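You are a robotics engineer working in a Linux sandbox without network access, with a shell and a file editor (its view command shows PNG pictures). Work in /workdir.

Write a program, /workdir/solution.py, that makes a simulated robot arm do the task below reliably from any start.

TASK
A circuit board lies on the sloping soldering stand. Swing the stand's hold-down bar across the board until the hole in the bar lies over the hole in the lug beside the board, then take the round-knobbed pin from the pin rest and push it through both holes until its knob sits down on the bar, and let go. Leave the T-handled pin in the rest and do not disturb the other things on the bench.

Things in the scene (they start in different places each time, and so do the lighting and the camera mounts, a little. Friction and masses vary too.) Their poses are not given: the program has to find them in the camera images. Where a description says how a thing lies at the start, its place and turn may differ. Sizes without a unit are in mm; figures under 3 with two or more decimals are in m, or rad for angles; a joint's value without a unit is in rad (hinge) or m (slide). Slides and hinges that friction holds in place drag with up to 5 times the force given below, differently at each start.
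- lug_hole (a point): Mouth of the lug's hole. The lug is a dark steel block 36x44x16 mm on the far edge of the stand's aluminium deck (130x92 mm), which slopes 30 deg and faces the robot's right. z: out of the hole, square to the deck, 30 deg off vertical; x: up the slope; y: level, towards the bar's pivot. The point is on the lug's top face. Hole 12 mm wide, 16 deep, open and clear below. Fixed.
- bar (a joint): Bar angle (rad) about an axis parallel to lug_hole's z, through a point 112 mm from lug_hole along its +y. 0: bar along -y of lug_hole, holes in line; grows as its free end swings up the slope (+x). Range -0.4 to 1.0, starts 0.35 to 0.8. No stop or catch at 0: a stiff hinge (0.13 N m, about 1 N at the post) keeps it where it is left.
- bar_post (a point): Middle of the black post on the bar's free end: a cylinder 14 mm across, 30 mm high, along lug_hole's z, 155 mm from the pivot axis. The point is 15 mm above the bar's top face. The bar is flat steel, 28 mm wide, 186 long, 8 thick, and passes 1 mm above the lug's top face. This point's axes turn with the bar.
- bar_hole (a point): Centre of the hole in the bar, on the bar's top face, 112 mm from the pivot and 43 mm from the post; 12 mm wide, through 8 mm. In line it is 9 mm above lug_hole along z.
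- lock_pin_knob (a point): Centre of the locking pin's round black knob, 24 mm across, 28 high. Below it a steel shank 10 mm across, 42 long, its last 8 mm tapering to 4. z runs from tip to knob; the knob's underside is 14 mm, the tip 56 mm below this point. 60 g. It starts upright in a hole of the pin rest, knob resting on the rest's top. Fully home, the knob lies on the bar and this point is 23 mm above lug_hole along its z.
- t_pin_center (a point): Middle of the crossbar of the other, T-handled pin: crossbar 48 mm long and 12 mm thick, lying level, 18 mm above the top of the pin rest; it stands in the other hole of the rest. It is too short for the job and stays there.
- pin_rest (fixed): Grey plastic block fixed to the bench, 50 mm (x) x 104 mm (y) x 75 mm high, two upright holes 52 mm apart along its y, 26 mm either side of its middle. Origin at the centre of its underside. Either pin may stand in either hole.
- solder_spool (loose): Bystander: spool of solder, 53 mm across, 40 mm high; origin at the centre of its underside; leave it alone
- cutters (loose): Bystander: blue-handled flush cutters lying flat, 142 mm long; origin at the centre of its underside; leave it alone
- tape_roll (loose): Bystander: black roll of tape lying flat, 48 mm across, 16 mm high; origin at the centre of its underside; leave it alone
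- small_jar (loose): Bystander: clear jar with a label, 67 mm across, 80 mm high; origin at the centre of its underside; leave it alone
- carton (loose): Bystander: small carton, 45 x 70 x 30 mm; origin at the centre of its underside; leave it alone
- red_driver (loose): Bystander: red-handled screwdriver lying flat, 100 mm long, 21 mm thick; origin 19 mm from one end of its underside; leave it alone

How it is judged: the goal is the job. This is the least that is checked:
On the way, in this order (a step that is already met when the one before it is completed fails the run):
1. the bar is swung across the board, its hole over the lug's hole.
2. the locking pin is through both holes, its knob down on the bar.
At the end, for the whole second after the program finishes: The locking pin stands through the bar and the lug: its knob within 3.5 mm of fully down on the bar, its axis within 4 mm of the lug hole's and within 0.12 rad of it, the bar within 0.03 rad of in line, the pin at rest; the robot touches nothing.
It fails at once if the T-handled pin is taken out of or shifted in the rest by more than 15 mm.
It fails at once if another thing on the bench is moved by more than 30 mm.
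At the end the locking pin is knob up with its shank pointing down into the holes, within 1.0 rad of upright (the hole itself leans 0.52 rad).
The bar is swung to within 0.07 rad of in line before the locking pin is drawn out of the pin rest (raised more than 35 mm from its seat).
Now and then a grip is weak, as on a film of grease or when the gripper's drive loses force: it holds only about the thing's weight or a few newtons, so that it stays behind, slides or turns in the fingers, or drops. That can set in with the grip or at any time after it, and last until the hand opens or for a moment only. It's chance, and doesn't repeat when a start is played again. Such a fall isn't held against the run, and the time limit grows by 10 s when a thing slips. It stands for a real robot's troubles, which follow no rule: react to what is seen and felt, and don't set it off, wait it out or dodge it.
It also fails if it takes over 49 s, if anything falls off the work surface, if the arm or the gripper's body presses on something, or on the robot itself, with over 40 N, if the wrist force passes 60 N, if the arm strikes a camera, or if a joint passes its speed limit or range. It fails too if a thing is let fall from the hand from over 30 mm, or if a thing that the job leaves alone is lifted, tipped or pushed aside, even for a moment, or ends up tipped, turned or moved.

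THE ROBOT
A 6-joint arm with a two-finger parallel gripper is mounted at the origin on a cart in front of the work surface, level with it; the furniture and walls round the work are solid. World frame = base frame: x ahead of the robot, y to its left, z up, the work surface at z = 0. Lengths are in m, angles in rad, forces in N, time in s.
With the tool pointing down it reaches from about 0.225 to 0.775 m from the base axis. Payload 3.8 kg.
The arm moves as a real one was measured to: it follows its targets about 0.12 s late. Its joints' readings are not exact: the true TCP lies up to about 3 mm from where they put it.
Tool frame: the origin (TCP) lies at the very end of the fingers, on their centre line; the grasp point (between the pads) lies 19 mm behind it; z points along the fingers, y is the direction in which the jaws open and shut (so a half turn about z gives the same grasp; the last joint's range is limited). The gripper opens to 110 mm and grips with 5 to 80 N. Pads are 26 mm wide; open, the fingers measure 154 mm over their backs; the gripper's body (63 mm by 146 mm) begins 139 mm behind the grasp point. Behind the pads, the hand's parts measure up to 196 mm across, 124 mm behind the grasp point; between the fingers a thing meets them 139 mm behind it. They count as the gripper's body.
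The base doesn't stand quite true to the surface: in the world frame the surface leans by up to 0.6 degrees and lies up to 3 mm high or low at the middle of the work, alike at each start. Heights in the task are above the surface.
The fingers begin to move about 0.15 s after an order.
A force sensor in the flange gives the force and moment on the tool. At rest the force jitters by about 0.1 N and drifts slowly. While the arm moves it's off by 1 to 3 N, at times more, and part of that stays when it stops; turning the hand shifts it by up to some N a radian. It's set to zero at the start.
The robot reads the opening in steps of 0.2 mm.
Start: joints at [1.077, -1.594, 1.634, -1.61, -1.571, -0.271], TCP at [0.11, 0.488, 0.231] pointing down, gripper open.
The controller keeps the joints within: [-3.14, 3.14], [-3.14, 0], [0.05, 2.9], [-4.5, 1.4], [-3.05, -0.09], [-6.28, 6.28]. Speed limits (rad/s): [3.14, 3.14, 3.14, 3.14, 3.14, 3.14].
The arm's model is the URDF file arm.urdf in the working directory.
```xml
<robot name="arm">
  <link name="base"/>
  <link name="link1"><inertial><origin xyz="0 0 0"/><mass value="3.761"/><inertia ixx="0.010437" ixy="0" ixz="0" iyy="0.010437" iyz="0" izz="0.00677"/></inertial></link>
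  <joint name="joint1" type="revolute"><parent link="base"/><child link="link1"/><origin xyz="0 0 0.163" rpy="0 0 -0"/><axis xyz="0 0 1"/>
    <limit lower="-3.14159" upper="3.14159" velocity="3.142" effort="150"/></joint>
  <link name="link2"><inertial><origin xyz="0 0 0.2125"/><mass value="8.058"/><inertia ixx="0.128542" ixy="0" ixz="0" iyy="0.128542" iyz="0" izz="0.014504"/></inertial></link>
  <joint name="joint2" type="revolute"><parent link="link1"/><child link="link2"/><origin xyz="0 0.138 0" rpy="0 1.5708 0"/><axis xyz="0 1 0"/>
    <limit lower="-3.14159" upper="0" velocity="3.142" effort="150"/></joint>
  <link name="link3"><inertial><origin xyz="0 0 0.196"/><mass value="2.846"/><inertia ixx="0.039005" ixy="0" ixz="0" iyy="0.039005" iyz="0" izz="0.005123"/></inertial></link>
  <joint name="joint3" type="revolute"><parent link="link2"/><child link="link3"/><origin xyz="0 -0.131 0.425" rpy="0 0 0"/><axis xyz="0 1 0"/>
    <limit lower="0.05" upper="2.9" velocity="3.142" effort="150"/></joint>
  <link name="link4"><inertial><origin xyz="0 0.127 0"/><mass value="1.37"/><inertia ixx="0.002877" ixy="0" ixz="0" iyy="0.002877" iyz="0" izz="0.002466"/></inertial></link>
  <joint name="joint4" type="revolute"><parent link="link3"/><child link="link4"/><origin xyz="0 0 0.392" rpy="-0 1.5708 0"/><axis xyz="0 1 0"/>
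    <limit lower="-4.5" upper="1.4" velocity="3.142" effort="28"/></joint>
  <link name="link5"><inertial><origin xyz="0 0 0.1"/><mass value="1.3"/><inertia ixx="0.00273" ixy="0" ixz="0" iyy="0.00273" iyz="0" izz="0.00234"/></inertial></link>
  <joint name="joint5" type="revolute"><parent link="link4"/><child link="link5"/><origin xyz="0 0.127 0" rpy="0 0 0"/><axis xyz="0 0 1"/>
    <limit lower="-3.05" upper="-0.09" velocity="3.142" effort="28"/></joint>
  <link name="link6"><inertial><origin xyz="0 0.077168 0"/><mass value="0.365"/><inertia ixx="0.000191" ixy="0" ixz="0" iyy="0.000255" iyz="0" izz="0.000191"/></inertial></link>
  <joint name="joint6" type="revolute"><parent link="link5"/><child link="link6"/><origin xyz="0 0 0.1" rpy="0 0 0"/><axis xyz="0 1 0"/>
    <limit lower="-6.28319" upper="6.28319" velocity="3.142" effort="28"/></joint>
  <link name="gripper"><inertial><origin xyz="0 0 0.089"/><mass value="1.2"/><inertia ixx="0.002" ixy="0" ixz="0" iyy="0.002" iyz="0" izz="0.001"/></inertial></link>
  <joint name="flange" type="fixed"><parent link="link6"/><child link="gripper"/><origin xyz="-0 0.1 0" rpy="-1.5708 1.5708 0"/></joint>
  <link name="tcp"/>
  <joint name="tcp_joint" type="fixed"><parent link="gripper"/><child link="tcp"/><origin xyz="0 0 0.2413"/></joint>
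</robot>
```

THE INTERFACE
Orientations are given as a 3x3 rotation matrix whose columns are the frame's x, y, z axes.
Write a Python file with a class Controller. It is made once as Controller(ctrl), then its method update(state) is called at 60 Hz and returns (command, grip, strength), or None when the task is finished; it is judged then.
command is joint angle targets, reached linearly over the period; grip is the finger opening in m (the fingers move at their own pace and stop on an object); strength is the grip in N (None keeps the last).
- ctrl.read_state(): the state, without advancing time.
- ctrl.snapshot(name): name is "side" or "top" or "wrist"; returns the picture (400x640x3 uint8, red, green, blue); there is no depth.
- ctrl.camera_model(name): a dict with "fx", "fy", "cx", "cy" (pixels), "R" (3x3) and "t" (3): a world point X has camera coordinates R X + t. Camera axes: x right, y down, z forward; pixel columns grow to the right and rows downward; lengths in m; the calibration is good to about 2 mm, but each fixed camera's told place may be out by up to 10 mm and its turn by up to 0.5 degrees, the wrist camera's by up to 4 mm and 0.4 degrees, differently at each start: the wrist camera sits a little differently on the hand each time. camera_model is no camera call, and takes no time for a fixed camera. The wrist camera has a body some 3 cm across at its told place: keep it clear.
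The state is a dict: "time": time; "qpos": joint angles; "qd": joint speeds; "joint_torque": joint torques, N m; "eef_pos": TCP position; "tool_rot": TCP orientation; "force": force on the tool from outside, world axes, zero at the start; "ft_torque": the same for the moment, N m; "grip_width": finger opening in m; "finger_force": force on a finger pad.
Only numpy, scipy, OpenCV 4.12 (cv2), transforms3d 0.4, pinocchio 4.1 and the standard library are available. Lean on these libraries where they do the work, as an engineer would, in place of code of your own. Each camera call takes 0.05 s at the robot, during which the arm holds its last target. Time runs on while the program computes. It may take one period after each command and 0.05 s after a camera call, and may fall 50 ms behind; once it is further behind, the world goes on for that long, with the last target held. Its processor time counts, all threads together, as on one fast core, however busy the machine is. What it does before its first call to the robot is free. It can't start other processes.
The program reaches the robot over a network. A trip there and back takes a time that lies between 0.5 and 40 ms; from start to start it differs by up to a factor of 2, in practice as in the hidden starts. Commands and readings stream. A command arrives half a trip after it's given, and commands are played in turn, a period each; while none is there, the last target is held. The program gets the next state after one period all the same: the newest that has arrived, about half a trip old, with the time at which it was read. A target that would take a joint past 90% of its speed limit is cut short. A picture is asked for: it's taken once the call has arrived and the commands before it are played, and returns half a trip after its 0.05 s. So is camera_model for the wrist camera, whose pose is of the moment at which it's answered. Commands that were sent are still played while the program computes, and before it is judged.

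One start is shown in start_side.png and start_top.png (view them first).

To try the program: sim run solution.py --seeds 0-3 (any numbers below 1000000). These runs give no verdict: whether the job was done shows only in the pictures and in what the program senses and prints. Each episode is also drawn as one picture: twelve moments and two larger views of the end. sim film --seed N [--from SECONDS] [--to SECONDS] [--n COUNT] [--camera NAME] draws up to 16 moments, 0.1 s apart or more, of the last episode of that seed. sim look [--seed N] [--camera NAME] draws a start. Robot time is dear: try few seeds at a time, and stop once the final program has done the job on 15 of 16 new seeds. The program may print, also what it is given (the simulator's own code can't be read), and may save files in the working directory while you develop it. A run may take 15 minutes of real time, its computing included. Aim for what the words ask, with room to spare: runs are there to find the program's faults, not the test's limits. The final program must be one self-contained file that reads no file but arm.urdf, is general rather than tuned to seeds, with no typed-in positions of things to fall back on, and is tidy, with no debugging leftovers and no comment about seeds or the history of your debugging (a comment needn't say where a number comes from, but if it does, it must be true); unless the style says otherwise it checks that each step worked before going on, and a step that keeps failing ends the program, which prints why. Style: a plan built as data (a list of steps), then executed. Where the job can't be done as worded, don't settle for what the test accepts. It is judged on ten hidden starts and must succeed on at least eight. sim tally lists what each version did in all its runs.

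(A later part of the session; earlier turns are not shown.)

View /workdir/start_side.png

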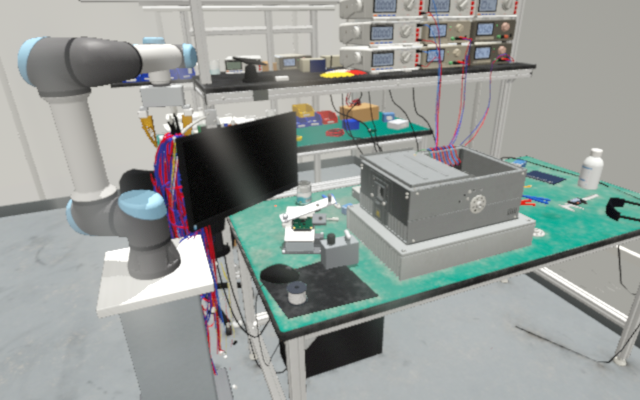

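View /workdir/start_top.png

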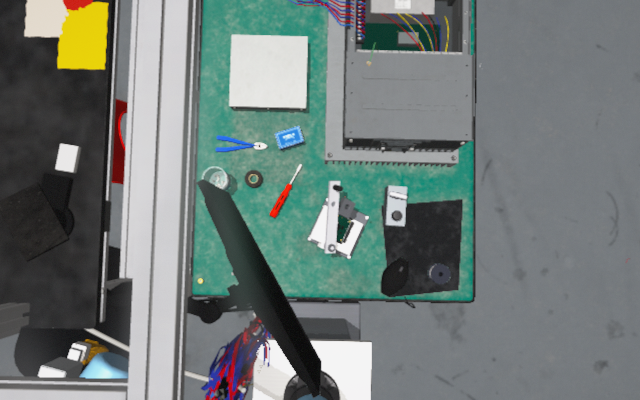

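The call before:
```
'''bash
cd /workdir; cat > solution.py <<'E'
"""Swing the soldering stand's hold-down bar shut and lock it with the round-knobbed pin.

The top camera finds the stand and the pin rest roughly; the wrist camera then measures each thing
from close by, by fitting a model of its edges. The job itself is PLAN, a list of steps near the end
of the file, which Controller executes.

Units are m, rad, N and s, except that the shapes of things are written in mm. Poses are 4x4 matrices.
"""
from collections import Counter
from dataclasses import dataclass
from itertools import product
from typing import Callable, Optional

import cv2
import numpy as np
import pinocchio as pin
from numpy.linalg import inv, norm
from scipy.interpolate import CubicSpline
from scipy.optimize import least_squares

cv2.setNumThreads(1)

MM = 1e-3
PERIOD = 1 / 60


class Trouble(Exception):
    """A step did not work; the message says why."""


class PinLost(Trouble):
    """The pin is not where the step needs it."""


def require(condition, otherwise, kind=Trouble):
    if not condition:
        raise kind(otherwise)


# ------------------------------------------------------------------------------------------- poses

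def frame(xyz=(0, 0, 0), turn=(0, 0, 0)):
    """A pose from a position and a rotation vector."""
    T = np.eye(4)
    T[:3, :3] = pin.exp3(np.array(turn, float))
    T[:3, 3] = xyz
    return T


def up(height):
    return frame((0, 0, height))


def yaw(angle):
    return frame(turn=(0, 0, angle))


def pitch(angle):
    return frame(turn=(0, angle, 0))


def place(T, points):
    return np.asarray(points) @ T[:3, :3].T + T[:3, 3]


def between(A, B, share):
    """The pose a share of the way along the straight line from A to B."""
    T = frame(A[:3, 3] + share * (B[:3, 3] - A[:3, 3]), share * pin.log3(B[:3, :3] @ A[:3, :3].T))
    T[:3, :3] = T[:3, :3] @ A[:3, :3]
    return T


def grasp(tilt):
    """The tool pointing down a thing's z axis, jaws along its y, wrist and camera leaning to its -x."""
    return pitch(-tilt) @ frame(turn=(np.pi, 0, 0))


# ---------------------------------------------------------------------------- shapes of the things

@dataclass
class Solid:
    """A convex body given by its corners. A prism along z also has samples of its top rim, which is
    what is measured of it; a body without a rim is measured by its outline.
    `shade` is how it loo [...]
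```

```text
0 [-0.004 -0.005 -0.08   0.055] [0.    0.001 0.   ] 0.82
1 [-0.001  0.006  0.02  -0.048] [ 0.    -0.003 -0.05 ] 0.78
2 [ 0.004  0.     0.03  -0.034] [ 0.003 -0.001 -0.05 ] 0.61
3 [-0.004 -0.005 -0.06   0.027] [ 0.    -0.002  0.05 ] 0.48
4 [ 0.001  0.003  0.03  -0.034] [ 0. -0. -0.] 0.52
5 [ 0.004  0.006  0.06  -0.055] [ 0.    -0.001  0.   ] 0.54
6 [ 0.004  0.     0.04  -0.02 ] [ 0.    -0.001 -0.05 ] 0.5
7 [ 0.001 -0.002 -0.01   0.027] [0.   0.   0.05] 0.55
8 [-0.001 -0.005 -0.06   0.055] [ 0.    -0.003  0.   ] 0.63
9 [ 0.001  0.003  0.    -0.027] [ 0.    -0.001  0.05 ] 0.51
10 [ 0.004  0.005  0.07  -0.041] [ 0.    -0.001  0.05 ] 0.47
11 [-0.001 -0.002 -0.02   0.027] [ 0.    -0.001 -0.   ] 0.52
12 [-0.001 -0.002 -0.08   0.034] [ 0.    -0.001 -0.   ] 0.5
13 [-0.001 -0.002 -0.02   0.02 ] [ 0.    -0.001 -0.   ] 0.69
14 [ 0.001  0.003  0.03  -0.034] [ 0.    -0.002 -0.05 ] 0.6
15 [ 0.001  0.     0.02  -0.034] [ 0.    -0.001  0.   ] 0.5
16 [-0.001  0.     0.03  -0.034] [ 0.    -0.003  0.05 ] 0.51
17 [-0.001 -0.002  0.     0.027] [ 0.     0.002 -0.   ] 0.46
18 [ 0.001  0.     0.04  -0.02 ] [0.   0.   0.05] 0.72
19 [ 0.004  0.005  0.04  -0.048] [ 0.    -0.002 -0.1  ] 0.53
20 [ 0.001 -0.002 -0.01   0.034] [ 0.    -0.001 -0.05 ] 0.54
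21 [ 0.001  0.     0.02  -0.034] [-0.002  0.001 -0.05 ] 0.56
22 [-0.001 -0.002 -0.03   0.034] [-0.002 -0.001  0.05 ] 0.56
23 [ 0.001  0.003  0.03  -0.034] [ 0.    -0.002 -0.05 ] 0.49
24 [ 0.002  0.003  0.01  -0.034] [ 0.    -0.003 -0.05 ] 0.65
25 [-0.001  0.    -0.02   0.02 ] [ 0.    -0.001  0.05 ] 0.72
26 [ 0.001  0.003  0.05  -0.027] [ 0.    0.   -0.05] 0.7
27 [ 0.001  0.003  0.04  -0.027] [ 0.    -0.001  0.   ] 0.63
28 [-0.001 -0.002 -0.05   0.02 ] [ 0.     0.001 -0.05 ] 0.48
29 [ 0.001  0.005  0.06  -0.055] [ 0.    -0.001 -0.1  ] 0.61
30 [ 0.001  0.     0.02  -0.027] [-0.002  0.001  0.05 ] 0.73
31 [-0.001  0.003  0.01  -0.034] [ 0.    -0.002  0.1  ] 0.7
32 [ 0.001  0.003  0.03  -0.034] [ 0.    -0.003 -0.1  ] 0.53
33 [ 0.001  0.003  0.06  -0.034] [ 0.    -0.002  0.   ] 0.5
34 [ 0.001 -0.002 -0.02   0.034] [ 0.     0.001 -0.05 ] 0.46
35 [-0.001  0.003  0.04  -0.055] [ 0.    -0.001  0.05 ] 0.54
36 [-0.001 -0.002 -0.05   0.048] [ 0.    -0.001  0.   ] 0.55
37 [ 0.001  0.005  0.05  -0.048] [ 0.    -0.002  0.   ] 0.53
38 [ 0.001  0.003  0.03  -0.02 ] [ 0.    -0.001  0.05 ] 0.52
39 [-0.004 -0.008 -0.12   0.116] [ 0.     0.001 -0.   ] 0.54
```

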